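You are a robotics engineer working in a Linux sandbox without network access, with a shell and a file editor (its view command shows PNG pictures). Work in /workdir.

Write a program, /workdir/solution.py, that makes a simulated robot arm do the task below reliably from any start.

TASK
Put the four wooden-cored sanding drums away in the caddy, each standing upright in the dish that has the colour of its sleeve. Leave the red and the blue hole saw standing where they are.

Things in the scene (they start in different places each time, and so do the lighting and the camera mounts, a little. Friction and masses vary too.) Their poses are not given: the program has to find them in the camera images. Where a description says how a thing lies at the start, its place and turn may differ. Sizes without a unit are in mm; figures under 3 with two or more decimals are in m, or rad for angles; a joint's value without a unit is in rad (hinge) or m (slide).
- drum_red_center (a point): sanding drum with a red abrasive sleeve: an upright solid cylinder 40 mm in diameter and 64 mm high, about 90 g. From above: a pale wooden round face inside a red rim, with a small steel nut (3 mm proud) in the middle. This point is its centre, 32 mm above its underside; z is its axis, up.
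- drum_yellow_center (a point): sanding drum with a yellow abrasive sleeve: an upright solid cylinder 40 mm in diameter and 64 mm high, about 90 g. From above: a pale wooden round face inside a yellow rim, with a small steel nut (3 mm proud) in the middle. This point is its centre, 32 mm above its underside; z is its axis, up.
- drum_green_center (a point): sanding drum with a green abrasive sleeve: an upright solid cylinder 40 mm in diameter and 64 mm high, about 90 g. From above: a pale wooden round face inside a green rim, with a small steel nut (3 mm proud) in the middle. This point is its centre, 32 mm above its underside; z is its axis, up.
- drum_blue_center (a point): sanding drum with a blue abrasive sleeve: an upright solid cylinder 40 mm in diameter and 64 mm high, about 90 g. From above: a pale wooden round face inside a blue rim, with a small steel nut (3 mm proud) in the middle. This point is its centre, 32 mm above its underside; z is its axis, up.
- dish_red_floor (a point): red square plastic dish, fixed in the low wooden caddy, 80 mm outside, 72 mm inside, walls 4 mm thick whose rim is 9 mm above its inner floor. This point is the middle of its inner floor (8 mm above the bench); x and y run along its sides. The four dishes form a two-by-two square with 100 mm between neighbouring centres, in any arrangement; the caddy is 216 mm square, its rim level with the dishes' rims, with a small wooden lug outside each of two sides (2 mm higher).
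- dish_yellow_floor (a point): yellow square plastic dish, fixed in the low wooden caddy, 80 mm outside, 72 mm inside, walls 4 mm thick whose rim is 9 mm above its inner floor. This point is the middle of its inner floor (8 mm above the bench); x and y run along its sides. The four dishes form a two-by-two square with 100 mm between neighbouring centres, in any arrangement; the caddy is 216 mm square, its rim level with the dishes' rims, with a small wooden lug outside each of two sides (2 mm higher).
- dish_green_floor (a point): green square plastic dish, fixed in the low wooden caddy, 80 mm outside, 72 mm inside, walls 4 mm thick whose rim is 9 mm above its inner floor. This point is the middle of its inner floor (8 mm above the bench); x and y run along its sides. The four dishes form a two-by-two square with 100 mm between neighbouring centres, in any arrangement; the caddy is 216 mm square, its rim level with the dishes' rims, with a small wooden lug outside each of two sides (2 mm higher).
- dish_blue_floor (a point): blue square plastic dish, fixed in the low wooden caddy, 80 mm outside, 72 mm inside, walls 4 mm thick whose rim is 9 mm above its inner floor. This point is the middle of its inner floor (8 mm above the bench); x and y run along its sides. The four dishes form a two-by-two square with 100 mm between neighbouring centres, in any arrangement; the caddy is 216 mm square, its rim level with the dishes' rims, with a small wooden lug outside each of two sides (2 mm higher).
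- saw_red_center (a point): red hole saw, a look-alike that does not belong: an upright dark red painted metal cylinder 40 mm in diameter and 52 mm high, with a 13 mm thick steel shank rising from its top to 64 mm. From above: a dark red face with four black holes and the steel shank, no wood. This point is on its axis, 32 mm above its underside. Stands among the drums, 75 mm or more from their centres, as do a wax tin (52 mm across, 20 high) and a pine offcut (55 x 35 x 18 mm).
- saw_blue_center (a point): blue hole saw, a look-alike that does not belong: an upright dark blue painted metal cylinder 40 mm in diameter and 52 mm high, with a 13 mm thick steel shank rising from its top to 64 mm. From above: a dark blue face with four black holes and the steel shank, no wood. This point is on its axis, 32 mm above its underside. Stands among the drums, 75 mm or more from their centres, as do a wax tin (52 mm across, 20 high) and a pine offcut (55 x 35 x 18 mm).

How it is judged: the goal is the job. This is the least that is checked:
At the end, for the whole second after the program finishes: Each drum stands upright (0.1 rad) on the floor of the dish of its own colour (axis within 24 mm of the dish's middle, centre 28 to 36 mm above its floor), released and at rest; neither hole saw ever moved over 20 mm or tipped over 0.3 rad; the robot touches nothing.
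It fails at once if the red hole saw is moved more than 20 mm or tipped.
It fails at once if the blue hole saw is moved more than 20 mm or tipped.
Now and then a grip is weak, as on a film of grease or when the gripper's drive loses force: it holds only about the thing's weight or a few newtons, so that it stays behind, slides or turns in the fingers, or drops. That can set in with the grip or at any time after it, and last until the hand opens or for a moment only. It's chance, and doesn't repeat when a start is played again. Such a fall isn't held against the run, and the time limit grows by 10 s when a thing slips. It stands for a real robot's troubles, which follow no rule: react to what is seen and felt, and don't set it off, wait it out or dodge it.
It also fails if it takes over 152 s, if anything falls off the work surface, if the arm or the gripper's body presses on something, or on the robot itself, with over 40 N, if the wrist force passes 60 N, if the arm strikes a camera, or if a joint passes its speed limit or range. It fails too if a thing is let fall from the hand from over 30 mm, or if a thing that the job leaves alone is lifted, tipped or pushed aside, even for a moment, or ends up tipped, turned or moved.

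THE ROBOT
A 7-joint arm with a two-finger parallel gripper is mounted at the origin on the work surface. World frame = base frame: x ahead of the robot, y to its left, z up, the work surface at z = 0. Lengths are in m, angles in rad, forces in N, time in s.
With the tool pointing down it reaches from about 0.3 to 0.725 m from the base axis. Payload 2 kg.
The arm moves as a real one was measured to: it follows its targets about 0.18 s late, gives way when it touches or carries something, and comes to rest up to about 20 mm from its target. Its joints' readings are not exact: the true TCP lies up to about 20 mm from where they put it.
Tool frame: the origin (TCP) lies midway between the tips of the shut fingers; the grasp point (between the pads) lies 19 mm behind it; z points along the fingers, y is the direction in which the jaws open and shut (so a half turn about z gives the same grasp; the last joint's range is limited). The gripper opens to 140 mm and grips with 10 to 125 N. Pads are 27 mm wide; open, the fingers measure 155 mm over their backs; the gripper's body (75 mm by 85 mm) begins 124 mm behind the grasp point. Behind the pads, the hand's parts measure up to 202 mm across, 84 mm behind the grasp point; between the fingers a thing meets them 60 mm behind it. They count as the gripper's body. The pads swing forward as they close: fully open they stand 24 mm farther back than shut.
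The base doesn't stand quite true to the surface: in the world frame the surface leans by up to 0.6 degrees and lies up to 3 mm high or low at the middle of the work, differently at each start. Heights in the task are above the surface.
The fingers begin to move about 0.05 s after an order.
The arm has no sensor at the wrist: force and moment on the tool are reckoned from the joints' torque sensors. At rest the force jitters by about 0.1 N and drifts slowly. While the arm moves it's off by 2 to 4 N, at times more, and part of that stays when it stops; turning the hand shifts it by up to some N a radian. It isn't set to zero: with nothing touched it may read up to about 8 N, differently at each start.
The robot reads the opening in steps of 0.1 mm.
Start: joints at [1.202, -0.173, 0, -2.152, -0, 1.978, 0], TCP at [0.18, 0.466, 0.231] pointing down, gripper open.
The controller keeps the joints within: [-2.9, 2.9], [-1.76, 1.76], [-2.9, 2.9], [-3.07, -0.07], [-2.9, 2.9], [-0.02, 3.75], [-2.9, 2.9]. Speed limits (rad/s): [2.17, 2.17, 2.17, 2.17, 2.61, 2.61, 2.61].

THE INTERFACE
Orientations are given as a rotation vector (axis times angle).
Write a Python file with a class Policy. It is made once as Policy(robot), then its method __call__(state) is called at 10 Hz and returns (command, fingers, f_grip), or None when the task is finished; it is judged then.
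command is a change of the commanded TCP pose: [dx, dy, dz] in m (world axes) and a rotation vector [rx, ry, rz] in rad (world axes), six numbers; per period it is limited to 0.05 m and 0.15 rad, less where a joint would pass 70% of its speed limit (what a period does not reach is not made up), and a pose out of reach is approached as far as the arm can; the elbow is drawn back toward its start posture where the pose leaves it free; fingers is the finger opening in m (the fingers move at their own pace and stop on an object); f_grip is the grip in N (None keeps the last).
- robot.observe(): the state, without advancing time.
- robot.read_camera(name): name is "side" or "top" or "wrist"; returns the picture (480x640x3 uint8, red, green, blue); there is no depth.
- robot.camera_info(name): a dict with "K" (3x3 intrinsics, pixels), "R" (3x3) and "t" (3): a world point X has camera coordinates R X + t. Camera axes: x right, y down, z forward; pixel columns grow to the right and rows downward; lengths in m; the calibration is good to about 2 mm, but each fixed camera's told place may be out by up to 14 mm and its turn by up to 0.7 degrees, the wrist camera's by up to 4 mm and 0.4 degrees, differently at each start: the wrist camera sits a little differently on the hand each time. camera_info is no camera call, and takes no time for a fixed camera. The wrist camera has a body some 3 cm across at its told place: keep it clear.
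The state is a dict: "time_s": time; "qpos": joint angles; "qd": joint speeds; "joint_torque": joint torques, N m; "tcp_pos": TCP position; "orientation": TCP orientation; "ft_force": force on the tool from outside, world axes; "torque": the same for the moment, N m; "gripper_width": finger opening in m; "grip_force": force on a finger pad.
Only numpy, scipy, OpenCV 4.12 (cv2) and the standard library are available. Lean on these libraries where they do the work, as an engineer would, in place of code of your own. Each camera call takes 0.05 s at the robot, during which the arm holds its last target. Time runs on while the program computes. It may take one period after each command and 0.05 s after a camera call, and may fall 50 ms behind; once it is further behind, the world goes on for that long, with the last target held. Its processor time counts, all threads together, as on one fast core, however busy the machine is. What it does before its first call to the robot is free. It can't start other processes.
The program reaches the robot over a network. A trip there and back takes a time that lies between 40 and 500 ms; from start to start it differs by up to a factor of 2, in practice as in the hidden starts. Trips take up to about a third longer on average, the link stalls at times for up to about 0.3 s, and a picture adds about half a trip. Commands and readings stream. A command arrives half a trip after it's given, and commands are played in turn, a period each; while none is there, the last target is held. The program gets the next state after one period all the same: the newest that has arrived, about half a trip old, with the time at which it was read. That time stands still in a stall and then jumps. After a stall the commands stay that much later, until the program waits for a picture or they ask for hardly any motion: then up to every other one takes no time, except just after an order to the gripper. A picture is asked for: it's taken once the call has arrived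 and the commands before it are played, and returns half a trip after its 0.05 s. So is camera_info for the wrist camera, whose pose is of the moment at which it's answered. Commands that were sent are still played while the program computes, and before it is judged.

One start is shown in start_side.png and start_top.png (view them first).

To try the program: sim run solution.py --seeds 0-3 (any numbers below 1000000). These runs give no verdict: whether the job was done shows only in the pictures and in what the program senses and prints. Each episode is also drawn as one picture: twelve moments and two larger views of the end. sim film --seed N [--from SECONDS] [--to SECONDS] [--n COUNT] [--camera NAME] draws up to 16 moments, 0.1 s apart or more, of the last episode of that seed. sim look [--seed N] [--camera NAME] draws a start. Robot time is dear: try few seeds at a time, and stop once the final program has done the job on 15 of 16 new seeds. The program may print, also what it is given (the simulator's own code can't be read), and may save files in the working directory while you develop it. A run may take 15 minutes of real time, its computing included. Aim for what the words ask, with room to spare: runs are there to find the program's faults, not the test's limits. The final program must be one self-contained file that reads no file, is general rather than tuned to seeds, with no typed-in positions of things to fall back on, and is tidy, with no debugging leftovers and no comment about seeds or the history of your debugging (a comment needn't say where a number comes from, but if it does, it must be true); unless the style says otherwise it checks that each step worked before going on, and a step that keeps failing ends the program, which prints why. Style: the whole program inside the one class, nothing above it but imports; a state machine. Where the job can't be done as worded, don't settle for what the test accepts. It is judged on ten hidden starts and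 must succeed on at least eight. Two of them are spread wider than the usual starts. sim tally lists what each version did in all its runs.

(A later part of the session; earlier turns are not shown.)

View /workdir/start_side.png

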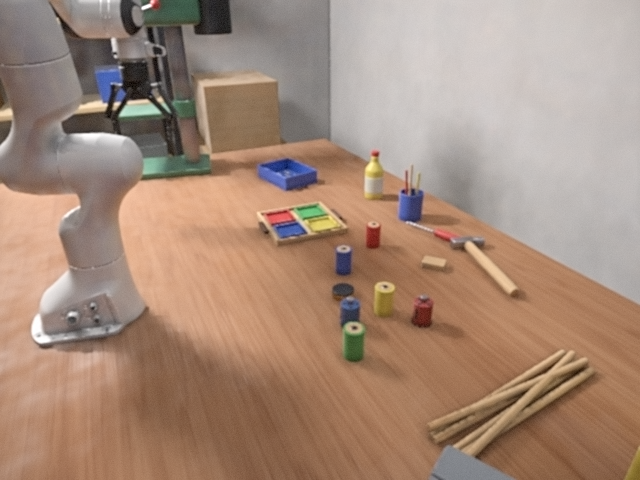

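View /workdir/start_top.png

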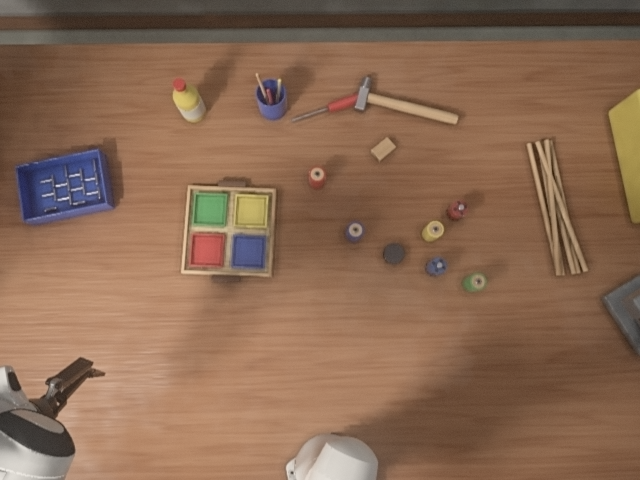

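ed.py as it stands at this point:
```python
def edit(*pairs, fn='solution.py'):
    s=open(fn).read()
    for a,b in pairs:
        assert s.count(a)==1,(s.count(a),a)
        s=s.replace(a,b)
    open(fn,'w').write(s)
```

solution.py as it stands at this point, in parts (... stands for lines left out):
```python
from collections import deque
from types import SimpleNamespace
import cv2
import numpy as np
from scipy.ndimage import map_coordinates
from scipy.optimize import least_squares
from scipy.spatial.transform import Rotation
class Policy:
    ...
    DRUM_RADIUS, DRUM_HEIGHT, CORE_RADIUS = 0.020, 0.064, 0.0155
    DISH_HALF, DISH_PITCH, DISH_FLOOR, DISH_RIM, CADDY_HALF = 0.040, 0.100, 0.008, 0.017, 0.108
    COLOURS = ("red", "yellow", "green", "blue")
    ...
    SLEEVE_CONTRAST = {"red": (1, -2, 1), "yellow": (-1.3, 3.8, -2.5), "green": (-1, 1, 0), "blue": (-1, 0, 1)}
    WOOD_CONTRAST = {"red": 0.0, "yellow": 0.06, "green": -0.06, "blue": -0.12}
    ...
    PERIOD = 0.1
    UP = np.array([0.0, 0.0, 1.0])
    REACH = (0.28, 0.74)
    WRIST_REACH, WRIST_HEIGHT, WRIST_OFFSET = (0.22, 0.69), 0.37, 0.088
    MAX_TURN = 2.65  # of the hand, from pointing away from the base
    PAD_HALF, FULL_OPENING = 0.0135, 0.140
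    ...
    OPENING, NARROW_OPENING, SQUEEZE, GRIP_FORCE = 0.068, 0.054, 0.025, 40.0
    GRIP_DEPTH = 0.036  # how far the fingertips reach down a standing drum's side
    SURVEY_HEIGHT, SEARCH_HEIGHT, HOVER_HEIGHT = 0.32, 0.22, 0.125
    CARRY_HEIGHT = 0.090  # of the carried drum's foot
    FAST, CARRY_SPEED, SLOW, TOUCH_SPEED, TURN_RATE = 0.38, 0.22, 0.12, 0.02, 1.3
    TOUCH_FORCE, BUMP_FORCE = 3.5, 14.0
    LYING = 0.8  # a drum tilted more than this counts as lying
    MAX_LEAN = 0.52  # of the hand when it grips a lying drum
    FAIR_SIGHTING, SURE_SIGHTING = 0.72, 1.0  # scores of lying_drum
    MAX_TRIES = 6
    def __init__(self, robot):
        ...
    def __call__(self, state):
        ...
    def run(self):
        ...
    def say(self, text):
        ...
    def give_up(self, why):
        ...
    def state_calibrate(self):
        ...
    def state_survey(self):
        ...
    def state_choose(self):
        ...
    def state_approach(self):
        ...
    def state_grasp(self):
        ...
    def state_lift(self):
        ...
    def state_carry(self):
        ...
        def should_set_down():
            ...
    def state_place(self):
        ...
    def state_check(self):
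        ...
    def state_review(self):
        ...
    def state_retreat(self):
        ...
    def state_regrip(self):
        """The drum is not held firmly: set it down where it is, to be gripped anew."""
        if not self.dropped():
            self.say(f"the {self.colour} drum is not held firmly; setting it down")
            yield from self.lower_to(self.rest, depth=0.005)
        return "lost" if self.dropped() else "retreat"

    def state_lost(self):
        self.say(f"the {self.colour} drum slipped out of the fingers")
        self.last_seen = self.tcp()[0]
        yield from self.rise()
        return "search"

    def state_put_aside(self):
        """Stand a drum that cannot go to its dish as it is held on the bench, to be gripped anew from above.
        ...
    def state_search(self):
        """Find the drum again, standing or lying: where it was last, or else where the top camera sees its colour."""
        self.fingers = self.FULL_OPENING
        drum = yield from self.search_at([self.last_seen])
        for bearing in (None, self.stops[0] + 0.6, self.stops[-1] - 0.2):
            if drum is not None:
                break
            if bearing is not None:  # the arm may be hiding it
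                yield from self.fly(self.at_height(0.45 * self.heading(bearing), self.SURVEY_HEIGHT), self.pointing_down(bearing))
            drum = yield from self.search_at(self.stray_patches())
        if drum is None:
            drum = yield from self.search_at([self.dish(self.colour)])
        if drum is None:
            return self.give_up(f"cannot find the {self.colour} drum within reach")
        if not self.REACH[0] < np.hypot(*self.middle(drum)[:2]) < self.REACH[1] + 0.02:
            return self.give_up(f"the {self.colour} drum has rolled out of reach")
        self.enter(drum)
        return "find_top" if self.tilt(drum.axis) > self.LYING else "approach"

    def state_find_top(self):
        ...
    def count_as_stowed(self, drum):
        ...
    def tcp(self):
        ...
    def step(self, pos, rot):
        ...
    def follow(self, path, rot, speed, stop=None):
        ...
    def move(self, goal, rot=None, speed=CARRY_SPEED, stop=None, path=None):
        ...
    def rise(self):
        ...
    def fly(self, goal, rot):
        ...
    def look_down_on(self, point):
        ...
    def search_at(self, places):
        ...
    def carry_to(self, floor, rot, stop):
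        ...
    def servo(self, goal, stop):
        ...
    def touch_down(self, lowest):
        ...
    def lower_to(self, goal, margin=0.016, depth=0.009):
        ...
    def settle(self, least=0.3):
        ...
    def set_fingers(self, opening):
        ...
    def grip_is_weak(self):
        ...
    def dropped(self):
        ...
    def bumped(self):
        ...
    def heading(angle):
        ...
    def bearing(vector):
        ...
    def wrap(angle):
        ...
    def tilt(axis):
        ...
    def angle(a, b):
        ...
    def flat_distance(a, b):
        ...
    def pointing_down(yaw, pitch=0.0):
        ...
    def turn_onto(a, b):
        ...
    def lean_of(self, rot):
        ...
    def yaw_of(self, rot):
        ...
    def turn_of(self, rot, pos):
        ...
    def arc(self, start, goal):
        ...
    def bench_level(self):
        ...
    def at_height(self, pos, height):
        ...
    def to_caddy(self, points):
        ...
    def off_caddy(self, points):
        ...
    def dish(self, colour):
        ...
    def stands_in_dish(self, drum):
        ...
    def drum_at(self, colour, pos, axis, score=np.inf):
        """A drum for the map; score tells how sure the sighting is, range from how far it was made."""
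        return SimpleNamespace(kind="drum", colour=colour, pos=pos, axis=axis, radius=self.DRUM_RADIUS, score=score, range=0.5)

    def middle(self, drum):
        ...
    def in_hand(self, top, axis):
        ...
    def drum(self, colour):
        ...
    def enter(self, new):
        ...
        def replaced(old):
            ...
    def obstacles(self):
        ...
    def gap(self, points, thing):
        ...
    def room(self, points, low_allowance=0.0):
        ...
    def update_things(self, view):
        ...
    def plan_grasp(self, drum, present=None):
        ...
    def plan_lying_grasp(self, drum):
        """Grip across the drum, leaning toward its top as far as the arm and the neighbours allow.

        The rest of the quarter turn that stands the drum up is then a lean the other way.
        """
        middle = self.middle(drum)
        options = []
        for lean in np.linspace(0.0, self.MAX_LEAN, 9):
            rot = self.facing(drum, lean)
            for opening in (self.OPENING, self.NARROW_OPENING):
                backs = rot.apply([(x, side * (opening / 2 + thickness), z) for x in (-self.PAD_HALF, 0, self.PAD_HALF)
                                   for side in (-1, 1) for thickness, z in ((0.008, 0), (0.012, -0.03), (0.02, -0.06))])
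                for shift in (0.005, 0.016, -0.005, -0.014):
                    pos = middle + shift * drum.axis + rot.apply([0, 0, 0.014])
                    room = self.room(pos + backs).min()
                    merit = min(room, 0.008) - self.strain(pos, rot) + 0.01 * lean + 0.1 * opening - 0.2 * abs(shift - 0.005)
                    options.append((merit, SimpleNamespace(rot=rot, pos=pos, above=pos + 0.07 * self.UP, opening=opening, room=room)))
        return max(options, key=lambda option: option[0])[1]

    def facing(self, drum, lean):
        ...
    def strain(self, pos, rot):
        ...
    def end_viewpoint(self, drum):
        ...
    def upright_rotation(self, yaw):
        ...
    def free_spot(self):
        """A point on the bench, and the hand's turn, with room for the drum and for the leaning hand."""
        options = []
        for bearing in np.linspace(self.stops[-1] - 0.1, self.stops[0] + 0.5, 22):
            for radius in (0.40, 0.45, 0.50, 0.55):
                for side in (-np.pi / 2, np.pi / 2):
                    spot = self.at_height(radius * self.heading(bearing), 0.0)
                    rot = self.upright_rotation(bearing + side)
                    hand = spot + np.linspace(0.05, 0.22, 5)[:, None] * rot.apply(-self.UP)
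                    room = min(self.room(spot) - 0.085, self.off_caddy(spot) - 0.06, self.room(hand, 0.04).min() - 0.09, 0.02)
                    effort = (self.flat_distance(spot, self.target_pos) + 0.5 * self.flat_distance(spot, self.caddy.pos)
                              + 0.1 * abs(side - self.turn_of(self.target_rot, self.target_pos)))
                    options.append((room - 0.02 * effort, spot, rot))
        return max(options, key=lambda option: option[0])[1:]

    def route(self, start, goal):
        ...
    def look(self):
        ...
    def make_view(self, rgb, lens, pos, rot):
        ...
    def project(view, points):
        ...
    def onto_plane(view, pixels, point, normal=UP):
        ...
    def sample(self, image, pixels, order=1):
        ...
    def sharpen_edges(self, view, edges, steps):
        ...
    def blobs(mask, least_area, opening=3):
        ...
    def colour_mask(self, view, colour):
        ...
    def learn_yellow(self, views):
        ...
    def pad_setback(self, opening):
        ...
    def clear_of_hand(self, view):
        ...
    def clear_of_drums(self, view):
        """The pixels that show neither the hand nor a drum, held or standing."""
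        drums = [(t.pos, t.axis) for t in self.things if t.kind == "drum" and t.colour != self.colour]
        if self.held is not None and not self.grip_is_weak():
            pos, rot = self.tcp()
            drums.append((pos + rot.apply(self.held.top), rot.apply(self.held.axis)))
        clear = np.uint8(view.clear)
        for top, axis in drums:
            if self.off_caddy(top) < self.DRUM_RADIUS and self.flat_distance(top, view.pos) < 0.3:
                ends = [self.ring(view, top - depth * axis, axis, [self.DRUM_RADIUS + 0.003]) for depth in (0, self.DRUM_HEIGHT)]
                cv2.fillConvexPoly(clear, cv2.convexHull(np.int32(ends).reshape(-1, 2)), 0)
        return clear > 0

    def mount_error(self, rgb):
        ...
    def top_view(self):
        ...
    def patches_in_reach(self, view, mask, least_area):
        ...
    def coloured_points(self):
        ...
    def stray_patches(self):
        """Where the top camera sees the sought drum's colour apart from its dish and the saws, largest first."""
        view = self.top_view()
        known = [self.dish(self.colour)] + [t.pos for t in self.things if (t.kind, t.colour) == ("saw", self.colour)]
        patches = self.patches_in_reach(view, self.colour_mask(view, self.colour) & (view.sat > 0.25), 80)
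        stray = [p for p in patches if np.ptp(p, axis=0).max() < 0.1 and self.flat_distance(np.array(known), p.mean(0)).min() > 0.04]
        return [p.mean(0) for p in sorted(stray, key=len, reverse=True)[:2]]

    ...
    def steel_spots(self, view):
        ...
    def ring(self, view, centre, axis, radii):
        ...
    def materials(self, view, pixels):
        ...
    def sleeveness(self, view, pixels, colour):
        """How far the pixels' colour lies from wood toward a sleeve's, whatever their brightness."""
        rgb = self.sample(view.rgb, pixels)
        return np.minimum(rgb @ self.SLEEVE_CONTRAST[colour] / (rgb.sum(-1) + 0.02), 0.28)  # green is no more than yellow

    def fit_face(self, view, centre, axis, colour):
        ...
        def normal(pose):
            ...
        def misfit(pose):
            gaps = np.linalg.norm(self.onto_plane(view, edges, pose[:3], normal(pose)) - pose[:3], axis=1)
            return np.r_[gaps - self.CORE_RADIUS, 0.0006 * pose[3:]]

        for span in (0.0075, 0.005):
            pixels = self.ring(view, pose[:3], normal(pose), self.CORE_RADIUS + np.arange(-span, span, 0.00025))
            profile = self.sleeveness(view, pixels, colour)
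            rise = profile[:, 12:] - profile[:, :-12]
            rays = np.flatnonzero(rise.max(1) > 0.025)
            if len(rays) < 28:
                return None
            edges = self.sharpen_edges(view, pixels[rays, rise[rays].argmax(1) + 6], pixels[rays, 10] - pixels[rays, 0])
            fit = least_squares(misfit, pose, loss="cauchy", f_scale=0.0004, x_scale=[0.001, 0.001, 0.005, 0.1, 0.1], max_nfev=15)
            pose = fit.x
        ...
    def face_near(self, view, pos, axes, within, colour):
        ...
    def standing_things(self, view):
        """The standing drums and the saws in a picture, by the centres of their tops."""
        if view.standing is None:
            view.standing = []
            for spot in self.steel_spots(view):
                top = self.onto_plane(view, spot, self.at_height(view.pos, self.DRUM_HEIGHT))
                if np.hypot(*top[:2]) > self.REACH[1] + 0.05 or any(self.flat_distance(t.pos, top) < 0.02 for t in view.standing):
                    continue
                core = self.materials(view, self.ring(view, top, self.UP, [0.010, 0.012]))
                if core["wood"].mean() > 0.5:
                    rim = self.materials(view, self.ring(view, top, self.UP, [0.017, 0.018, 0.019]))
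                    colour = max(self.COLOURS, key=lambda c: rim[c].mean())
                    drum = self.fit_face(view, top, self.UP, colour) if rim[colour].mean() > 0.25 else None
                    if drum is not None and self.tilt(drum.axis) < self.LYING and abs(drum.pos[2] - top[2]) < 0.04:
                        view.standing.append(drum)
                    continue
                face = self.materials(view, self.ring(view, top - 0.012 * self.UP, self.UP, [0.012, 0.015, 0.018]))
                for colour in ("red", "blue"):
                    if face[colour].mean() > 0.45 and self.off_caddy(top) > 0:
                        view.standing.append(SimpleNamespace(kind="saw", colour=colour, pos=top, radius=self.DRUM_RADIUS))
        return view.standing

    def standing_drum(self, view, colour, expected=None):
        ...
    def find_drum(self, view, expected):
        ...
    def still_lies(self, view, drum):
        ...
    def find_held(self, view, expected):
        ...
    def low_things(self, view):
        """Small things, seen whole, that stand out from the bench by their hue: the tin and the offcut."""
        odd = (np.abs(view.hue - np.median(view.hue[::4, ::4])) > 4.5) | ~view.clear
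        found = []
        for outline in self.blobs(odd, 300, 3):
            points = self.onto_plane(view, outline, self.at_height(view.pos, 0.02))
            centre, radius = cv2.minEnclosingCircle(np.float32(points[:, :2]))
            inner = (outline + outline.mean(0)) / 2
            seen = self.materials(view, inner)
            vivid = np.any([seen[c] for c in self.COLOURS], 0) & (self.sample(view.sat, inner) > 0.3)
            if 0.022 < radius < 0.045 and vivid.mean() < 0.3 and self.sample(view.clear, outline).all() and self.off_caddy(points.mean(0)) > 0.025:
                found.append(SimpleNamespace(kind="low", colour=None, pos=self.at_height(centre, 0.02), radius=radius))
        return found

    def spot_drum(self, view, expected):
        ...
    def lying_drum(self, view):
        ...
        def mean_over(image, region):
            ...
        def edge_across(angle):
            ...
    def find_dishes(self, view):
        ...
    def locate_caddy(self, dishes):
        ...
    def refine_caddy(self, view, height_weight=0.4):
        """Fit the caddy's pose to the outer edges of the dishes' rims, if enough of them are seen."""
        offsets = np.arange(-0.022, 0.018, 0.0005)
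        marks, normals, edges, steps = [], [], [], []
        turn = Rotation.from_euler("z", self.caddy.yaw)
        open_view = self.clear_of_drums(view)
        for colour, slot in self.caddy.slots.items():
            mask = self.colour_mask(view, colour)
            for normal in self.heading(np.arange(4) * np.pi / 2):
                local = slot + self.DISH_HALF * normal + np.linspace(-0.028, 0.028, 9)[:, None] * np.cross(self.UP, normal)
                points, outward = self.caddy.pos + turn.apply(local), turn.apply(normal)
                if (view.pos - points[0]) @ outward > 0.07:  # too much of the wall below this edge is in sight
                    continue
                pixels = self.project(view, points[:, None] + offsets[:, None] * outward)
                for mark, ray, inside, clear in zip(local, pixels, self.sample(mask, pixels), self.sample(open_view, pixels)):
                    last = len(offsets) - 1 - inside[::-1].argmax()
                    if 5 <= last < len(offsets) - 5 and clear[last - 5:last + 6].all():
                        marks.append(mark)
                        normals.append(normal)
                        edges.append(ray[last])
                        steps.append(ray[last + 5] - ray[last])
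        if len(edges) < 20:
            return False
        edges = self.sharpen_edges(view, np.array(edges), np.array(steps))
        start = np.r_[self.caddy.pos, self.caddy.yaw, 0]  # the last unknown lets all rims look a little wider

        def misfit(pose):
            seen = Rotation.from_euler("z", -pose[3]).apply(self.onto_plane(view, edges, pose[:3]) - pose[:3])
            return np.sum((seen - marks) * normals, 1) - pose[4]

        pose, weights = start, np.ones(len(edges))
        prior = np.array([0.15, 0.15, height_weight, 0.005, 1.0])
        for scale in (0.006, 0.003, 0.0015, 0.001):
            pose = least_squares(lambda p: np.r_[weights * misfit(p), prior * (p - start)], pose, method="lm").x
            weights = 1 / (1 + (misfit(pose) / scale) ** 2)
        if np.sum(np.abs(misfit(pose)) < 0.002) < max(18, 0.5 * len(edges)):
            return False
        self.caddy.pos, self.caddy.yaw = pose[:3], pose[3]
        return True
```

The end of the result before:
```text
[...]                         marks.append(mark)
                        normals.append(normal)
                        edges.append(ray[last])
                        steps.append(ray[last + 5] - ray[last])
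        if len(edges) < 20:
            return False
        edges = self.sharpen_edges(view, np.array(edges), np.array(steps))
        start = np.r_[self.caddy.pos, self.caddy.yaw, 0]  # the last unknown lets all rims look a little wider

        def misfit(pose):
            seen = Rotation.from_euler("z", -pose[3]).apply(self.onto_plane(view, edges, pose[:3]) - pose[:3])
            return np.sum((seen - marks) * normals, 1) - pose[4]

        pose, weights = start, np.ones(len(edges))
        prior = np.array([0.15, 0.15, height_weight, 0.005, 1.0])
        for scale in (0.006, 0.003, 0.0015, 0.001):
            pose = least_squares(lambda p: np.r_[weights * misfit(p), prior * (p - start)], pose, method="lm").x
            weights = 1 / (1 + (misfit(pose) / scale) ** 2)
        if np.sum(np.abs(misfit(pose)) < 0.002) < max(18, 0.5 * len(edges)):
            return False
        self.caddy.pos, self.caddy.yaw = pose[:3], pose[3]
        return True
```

```bash
cd /workdir; python3 - <<'E'
from ed import edit
edit(
('''                yield from self.fly(self.at_height(0.45 * self.heading(bearing), self.SURVEY_HEIGHT), self.pointing_down(bearing))
''','''                aside = self.at_height(0.45 * self.heading(bearing), self.SURVEY_HEIGHT)
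                yield from self.fly(aside, self.pointing_down(bearing))
'''),
('''        return SimpleNamespace(kind="drum", colour=colour, pos=pos, axis=axis, radius=self.DRUM_RADIUS, score=score, range=0.5)''','''        return SimpleNamespace(kind="drum", colour=colour, pos=pos, axis=axis, radius=self.DRUM_RADIUS,
                               score=score, range=0.5)'''),
('''                    options.append((merit, SimpleNamespace(rot=rot, pos=pos, above=pos + 0.07 * self.UP, opening=opening, room=room)))''','''                    grasp = SimpleNamespace(rot=rot, pos=pos, above=pos + 0.07 * self.UP, opening=opening, room=room)
                    options.append((merit, grasp))'''),
('''                    room = min(self.room(spot) - 0.085, self.off_caddy(spot) - 0.06, self.room(hand, 0.04).min() - 0.09, 0.02)''','''                    room = min(self.room(spot) - 0.085, self.off_caddy(spot) - 0.06,
                               self.room(hand, 0.04).min() - 0.09, 0.02)'''),
('''                ends = [self.ring(view, top - depth * axis, axis, [self.DRUM_RADIUS + 0.003]) for depth in (0, self.DRUM_HEIGHT)]''','''                ends = [self.ring(view, end, axis, [self.DRUM_RADIUS + 0.003]) for end in (top, top - self.DRUM_HEIGHT * axis)]'''),
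('''        stray = [p for p in patches if np.ptp(p, axis=0).max() < 0.1 and self.flat_distance(np.array(known), p.mean(0)).min() > 0.04]''','''        stray = [p for p in patches
                 if np.ptp(p, axis=0).max() < 0.1 and self.flat_distance(np.array(known), p.mean(0)).min() > 0.04]'''),
('''            fit = least_squares(misfit, pose, loss="cauchy", f_scale=0.0004, x_scale=[0.001, 0.001, 0.005, 0.1, 0.1], max_nfev=15)''','''            fit = least_squares(misfit, pose, loss="cauchy", f_scale=0.0004,
                                x_scale=[0.001, 0.001, 0.005, 0.1, 0.1], max_nfev=15)'''),
('''                if np.hypot(*top[:2]) > self.REACH[1] + 0.05 or any(self.flat_distance(t.pos, top) < 0.02 for t in view.standing):''','''                seen_before = any(self.flat_distance(t.pos, top) < 0.02 for t in view.standing)
                if seen_before or np.hypot(*top[:2]) > self.REACH[1] + 0.05:'''),
('''            if 0.022 < radius < 0.045 and vivid.mean() < 0.3 and self.sample(view.clear, outline).all() and self.off_caddy(points.mean(0)) > 0.025:''','''            whole = self.sample(view.clear, outline).all()
            if whole and 0.022 < radius < 0.045 and vivid.mean() < 0.3 and self.off_caddy(points.mean(0)) > 0.025:'''),
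('''        return np.minimum(rgb @ self.SLEEVE_CONTRAST[colour] / (rgb.sum(-1) + 0.02), 0.28)  # green is no more than yellow''','''        contrast = rgb @ self.SLEEVE_CONTRAST[colour] / (rgb.sum(-1) + 0.02)
        return np.minimum(contrast, 0.28)  # without a cap, a green dish would outdo a yellow sleeve'''),
('''    def state_lost(self):
''','''    def state_lost(self):
        """The fingers have closed on nothing: note where, and get them clear of the things."""
'''),
('''        if len(edges) < 20:
            return False''','''        if len(edges) < 20:
            return'''),
('''        if np.sum(np.abs(misfit(pose)) < 0.002) < max(18, 0.5 * len(edges)):
            return False
        self.caddy.pos, self.caddy.yaw = pose[:3], pose[3]
        return True''','''        if np.sum(np.abs(misfit(pose)) < 0.002) >= max(18, 0.5 * len(edges)):
            self.caddy.pos, self.caddy.yaw = pose[:3], pose[3]'''),
)
edit(("if VERBOSE or not r: print('    caddy'","if VERBOSE: print('    caddy'"),fn='harness.txt')
E
sim run solution.py --seeds 200-207
```

```text
seed 200: ran (82.32 s, 0.41 s of it while the program computed)
  peaks (forces smoothed over 0.04 s; joint_speed as a share of its limit): {'wrist_N': 6.45, 'joint_speed': 0.42}
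  printed:
      26.1 s: the blue drum stands in its dish
      43.4 s: the yellow drum stands in its dish
      60.4 s: the green drum stands in its dish
      78.8 s: the red drum stands in its dish
      80.9 s: all four drums stand in their dishes
seed 201: ran (115.79 s, 0.72 s of it while the program computed)
  peaks (forces smoothed over 0.04 s; joint_speed as a share of its limit): {'wrist_N': 6.08, 'joint_speed': 0.46}
  printed:
      18.8 s: the blue drum is not held firmly; setting it down
      28.9 s: the blue drum is not held firmly; setting it down
      48.4 s: the blue drum stands in its dish
      68.3 s: the green drum stands in its dish
      89.4 s: the yellow drum stands in its dish
     111.8 s: the red drum stands in its dish
     114.3 s: all four drums stand in their dishes
seed 202: ran (90.03 s, 0.57 s of it while the program computed)
  peaks (forces smoothed over 0.04 s; joint_speed as a share of its limit): {'wrist_N': 6.26, 'joint_speed': 0.5}
  printed:
      26.9 s: the blue drum stands in its dish
      44.4 s: the yellow drum stands in its dish
      65.2 s: the red drum stands in its dish
      86.1 s: the green drum stands in its dish
      88.6 s: all four drums stand in their dishes
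seed 203: ran (90.59 s, 0.54 s of it while the program computed)
  peaks (forces smoothed over 0.04 s; joint_speed as a share of its limit): {'wrist_N': 7.6, 'joint_speed': 0.45}
  printed:
      27.8 s: the red drum stands in its dish
      45.7 s: the green drum stands in its dish
      64.2 s: the yellow drum stands in its dish
      86.8 s: the blue drum stands in its dish
      89.2 s: all four drums stand in their dishes
seed 204: ran (109.03 s, 0.3 s of it while the program computed)
  peaks (forces smoothed over 0.04 s; joint_speed as a share of its limit): {'wrist_N': 10.7, 'joint_speed': 0.46}
  printed:
      28.5 s: the red drum stands in its dish
      37.1 s: no firm grip on the blue drum
      58.4 s: the blue drum stands in its dish
      80.9 s: the green drum stands in its dish
     104.7 s: the yellow drum stands in its dish
     107.6 s: all four drums stand in their dishes
seed 205: ran (79.98 s, 0.58 s of it while the program computed)
  peaks (forces smoothed over 0.04 s; joint_speed as a share of its limit): {'wrist_N': 7.44, 'joint_speed': 0.45}
  printed:
      23.5 s: the red drum stands in its dish
      41.7 s: the yellow drum stands in its dish
      58.4 s: the green drum stands in its dish
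      76.7 s: the blue drum stands in its dish
      78.6 s: all four drums stand in their dishes
seed 206: ran (89.49 s, 0.49 s of it while the program computed)
  peaks (forces smoothed over 0.04 s; joint_speed as a share of its limit): {'wrist_N': 7.08, 'joint_speed': 0.45}
  printed:
      27.0 s: the red drum stands in its dish
      45.2 s: the green drum stands in its dish
      65.8 s: the yellow drum stands in its dish
      85.6 s: the blue drum stands in its dish
      88.0 s: all four drums stand in their dishes
seed 207: ran (90.72 s, 0.48 s of it while the program computed)
  peaks (forces smoothed over 0.04 s; joint_speed as a share of its limit): {'wrist_N': 6.34, 'joint_speed': 0.46}
  printed:
      27.7 s: the blue drum stands in its dish
      47.3 s: the green drum stands in its dish
      66.8 s: the red drum stands in its dish
      87.0 s: the yellow drum stands in its dish
      89.2 s: all four drums stand in their dishes
seed 200 drawn, picture: /workdir/pics/film_39_200.png
seed 201 drawn, picture: /workdir/pics/film_39_201.png
seed 202 drawn, picture: /workdir/pics/film_39_202.png
seed 203 drawn, picture: /workdir/pics/film_39_203.png
seed 204 drawn, picture: /workdir/pics/film_39_204.png
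seed 205 drawn, picture: /workdir/pics/film_39_205.png
seed 206 drawn, picture: /workdir/pics/film_39_206.png
seed 207 drawn, picture: /workdir/pics/film_39_207.png
8 run
```

```bash
cd /workdir; sim run solution.py --seeds 208-215 | grep -v "drum stands in its"; cat > ends.py <<'E'
import cv2,glob,sys,numpy as np
T=[]
for s in range(int(sys.argv[1]),int(sys.argv[2])+1):
    im=cv2.imread(glob.glob(f'pics/film_*_{s}.png')[0])
    a=cv2.resize(im[675:1125,100:500],(300,338)); b=cv2.resize(im[675:1013,720:1170],(450,338))
    c=np.vstack([cv2.resize(im[60:210,90:290],(225,169)),cv2.resize(im[510:660,990:1190],(225,169))])
    t=np.hstack([a,b,c]); cv2.putText(t,str(s),(5,330),0,.8,(255,255,255),2); T.append(t)
cv2.imwrite(sys.argv[3],np.vstack([np.hstack(T[k:k+2]) for k in range(0,len(T),2)]))
E
python3 ends.py 200 207 m.png; python3 ends.py 208 215 m2.png
```

View /workdir/m.png

View /workdir/m2.png

```text
seed 208: ran (96.37 s, 0.36 s of it while the program computed)
  peaks (forces smoothed over 0.04 s; joint_speed as a share of its limit): {'wrist_N': 5.38, 'joint_speed': 0.39}
  printed:
      54.5 s: the blue drum is not held firmly; setting it down
      95.0 s: all four drums stand in their dishes
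seed 209: ran (89.95 s, 0.42 s of it while the program computed)
  peaks (forces smoothed over 0.04 s; joint_speed as a share of its limit): {'wrist_N': 7.41, 'joint_speed': 0.45}
  printed:
      49.4 s: no firm grip on the green drum
      88.5 s: all four drums stand in their dishes
seed 210: ran (88.61 s, 0.42 s of it while the program computed)
  peaks (forces smoothed over 0.04 s; joint_speed as a share of its limit): {'wrist_N': 8.32, 'joint_speed': 0.46}
  printed:
      87.2 s: all four drums stand in their dishes
seed 211: ran (88.95 s, 0.3 s of it while the program computed)
  peaks (forces smoothed over 0.04 s; joint_speed as a share of its limit): {'wrist_N': 7.34, 'joint_speed': 0.46}
  printed:
      87.5 s: all four drums stand in their dishes
seed 212: ran (93.16 s, 0.39 s of it while the program computed)
  peaks (forces smoothed over 0.04 s; joint_speed as a share of its limit): {'wrist_N': 7.37, 'joint_speed': 0.46}
  printed:
      91.7 s: all four drums stand in their dishes
seed 213: ran (84.87 s, 0.44 s of it while the program computed)
  peaks (forces smoothed over 0.04 s; joint_speed as a share of its limit): {'wrist_N': 5.75, 'joint_speed': 0.48}
  printed:
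      83.5 s: all four drums stand in their dishes
seed 214: ran (77.29 s, 0.51 s of it while the program computed)
  peaks (forces smoothed over 0.04 s; joint_speed as a share of its limit): {'wrist_N': 6.15, 'joint_speed': 0.45}
  printed:
      75.8 s: all four drums stand in their dishes
seed 215: ran (87.62 s, 0.5 s of it while the program computed)
  peaks (forces smoothed over 0.04 s; joint_speed as a share of its limit): {'wrist_N': 6.2, 'joint_speed': 0.42}
  printed:
      86.2 s: all four drums stand in their dishes
seed 208 drawn, picture: /workdir/pics/film_47_208.png
seed 209 drawn, picture: /workdir/pics/film_47_209.png
seed 210 drawn, picture: /workdir/pics/film_47_210.png
seed 211 drawn, picture: /workdir/pics/film_47_211.png
seed 212 drawn, picture: /workdir/pics/film_47_212.png
seed 213 drawn, picture: /workdir/pics/film_47_213.png
seed 214 drawn, picture: /workdir/pics/film_47_214.png
seed 215 drawn, picture: /workdir/pics/film_47_215.png
8 run
```

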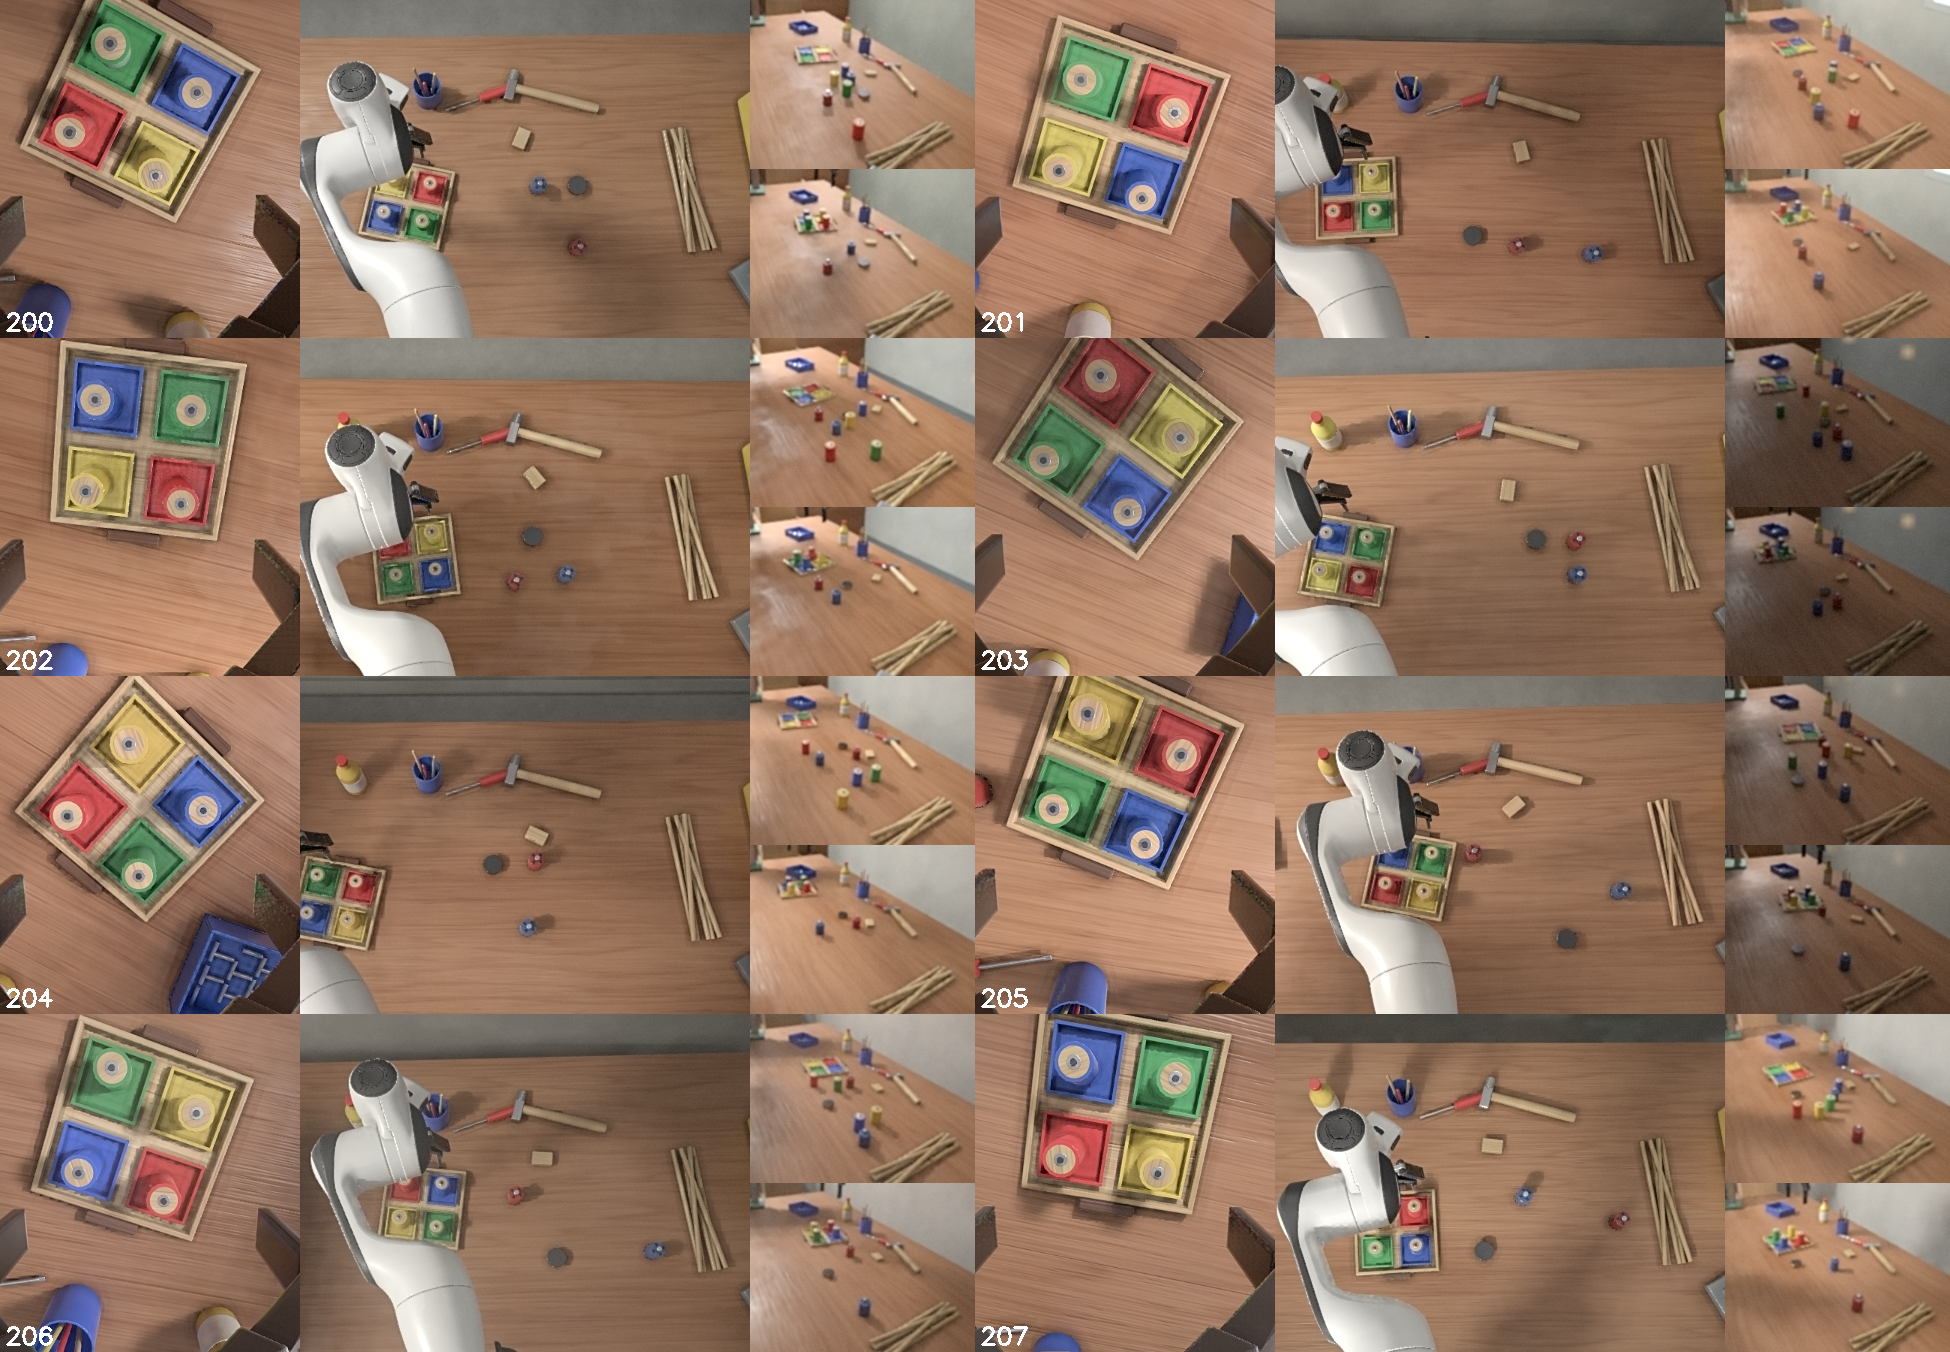

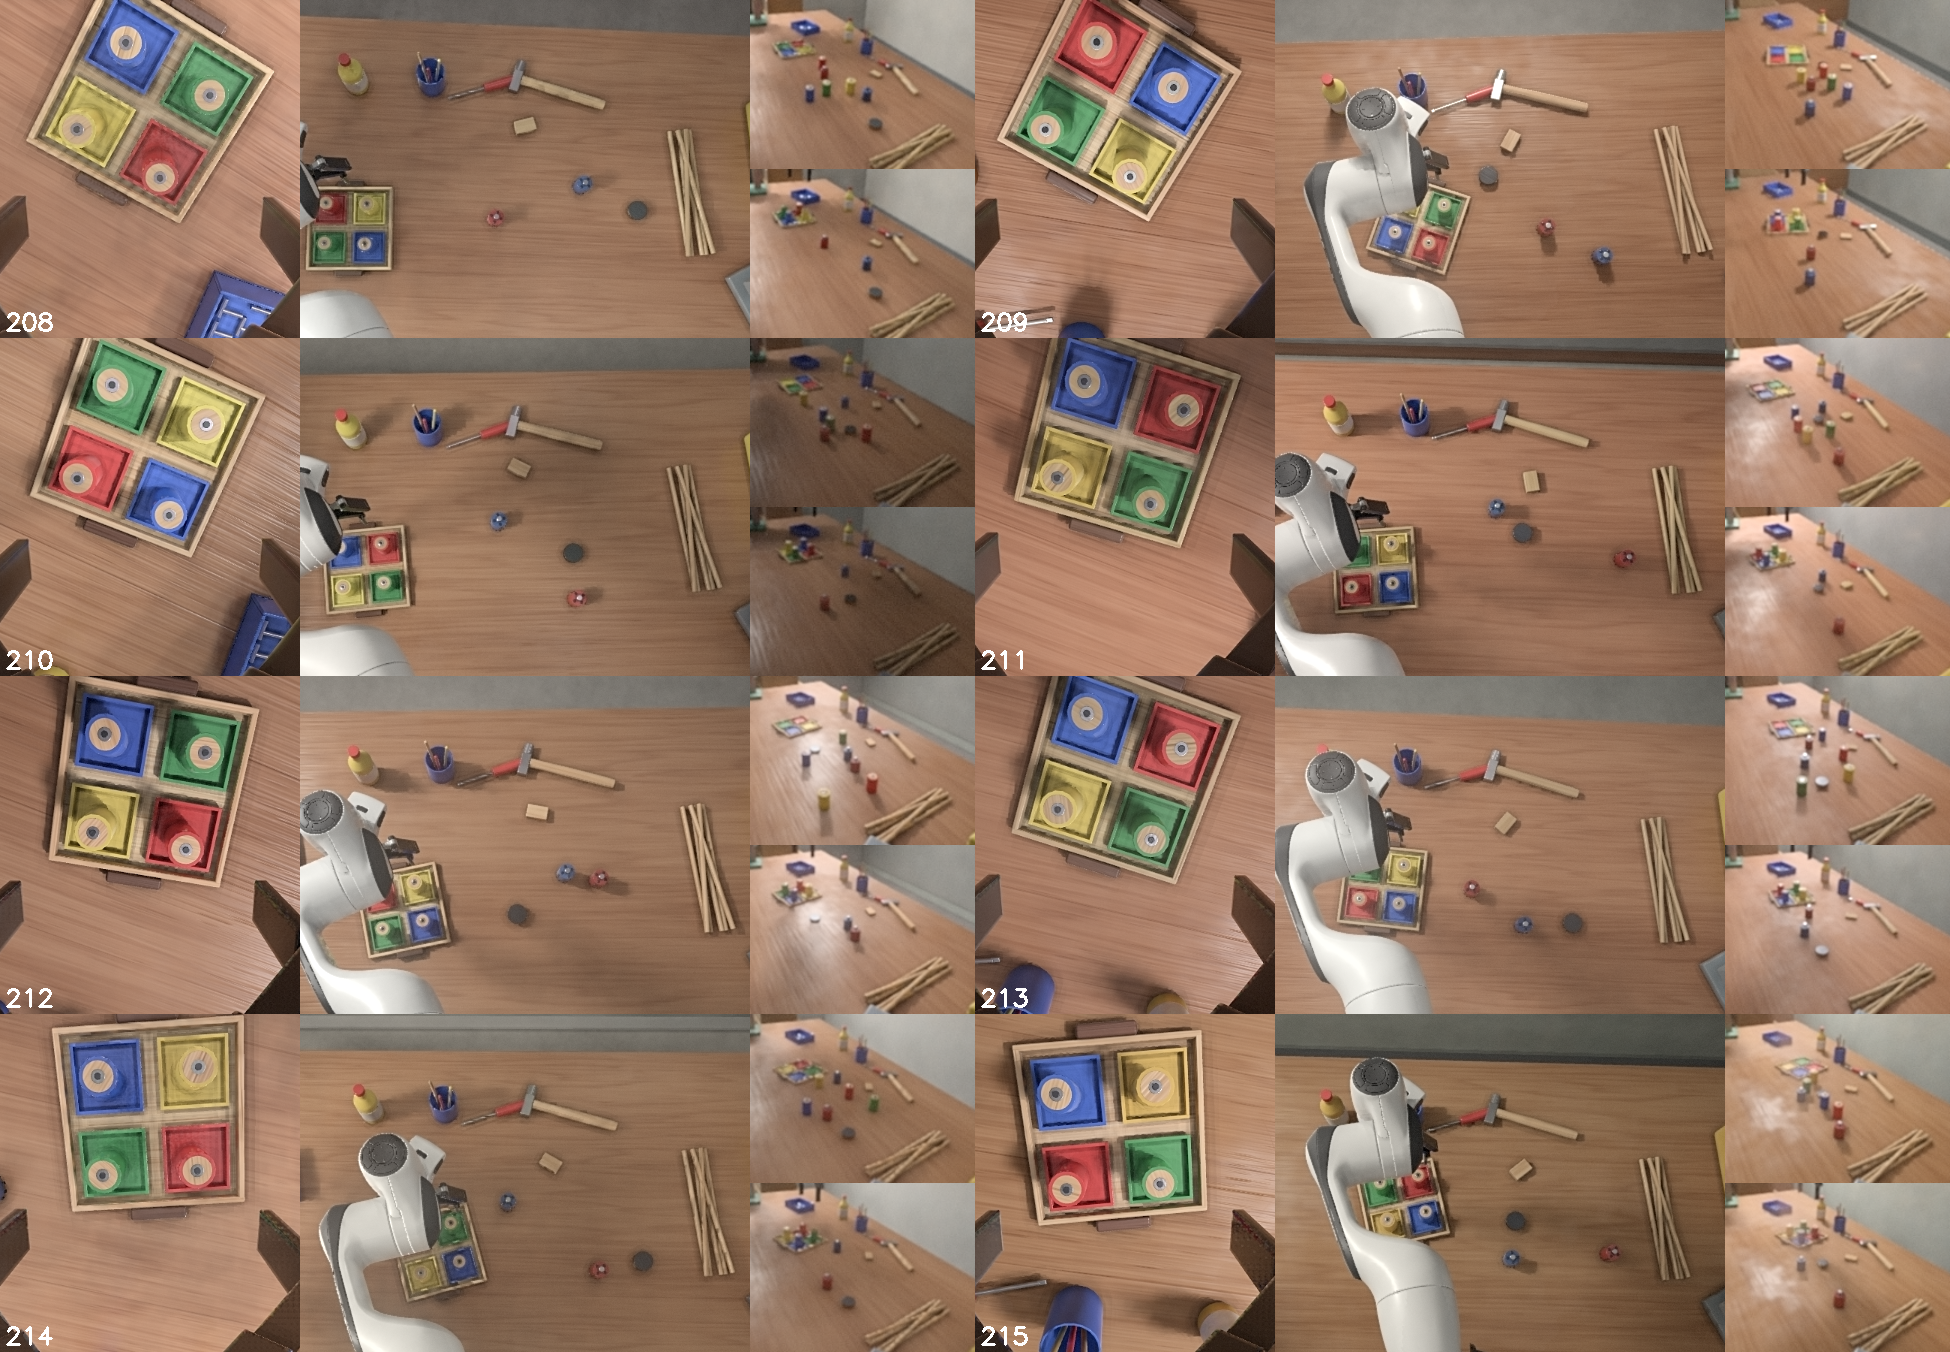

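```bash
cd /workdir; sim tally; grep -n -i "seed\|debug\|open(" solution.py; head -11 solution.py; grep -c "^class\|^def" solution.py
```

```text
version 1, probe.py: 1 runs, on seeds 1; peak wrist force 2 N, highest fall 0 mm, largest shift of a thing to be left alone 0 mm
version 2, dev.py: 1 runs, on seeds 1; peak wrist force 4 N, highest fall 8 mm, largest shift of a thing to be left alone 0 mm
version 3, dev.py: 2 runs, on seeds 1-2; peak wrist force 5 N, highest fall 0 mm, largest shift of a thing to be left alone 0 mm
version 4, dev.py: 6 runs, on seeds 2-7; peak wrist force 9 N, highest fall 0 mm, largest shift of a thing to be left alone 0 mm
version 5, dev.py: 1 runs, on seeds 8; peak wrist force 5 N, highest fall 44 mm, largest shift of a thing to be left alone 0 mm
version 6, dev.py: 1 runs, on seeds 8; peak wrist force 7 N, highest fall 47 mm, largest shift of a thing to be left alone 0 mm
version 7, dev.py: 4 runs, on seeds 9-12; peak wrist force 13 N, highest fall 48 mm, largest shift of a thing to be left alone 1 mm
version 8, dev.py: 3 runs, on seeds 9-11; peak wrist force 24 N, highest fall 60 mm, largest shift of a thing to be left alone 0 mm
version 9, dev.py: 4 runs, on seeds 10-13; peak wrist force 20 N, highest fall 47 mm, largest shift of a thing to be left alone 0 mm
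version 10, dev.py: 4 runs, on seeds 13-16; peak wrist force 7 N, highest fall 66 mm, largest shift of a thing to be left alone 0 mm
version 11, dev.py: 4 runs, on seeds 100-103; peak wrist force 7 N, highest fall 0 mm, largest shift of a thing to be left alone 0 mm
version 12, solution.py as it stands: 16 runs, on seeds 200-215; peak wrist force 11 N, highest fall 1 mm, largest shift of a thing to be left alone 0 mm
from collections import deque
from types import SimpleNamespace

import cv2
import numpy as np
from scipy.ndimage import map_coordinates
from scipy.optimize import least_squares
from scipy.spatial.transform import Rotation


class Policy:
1
```

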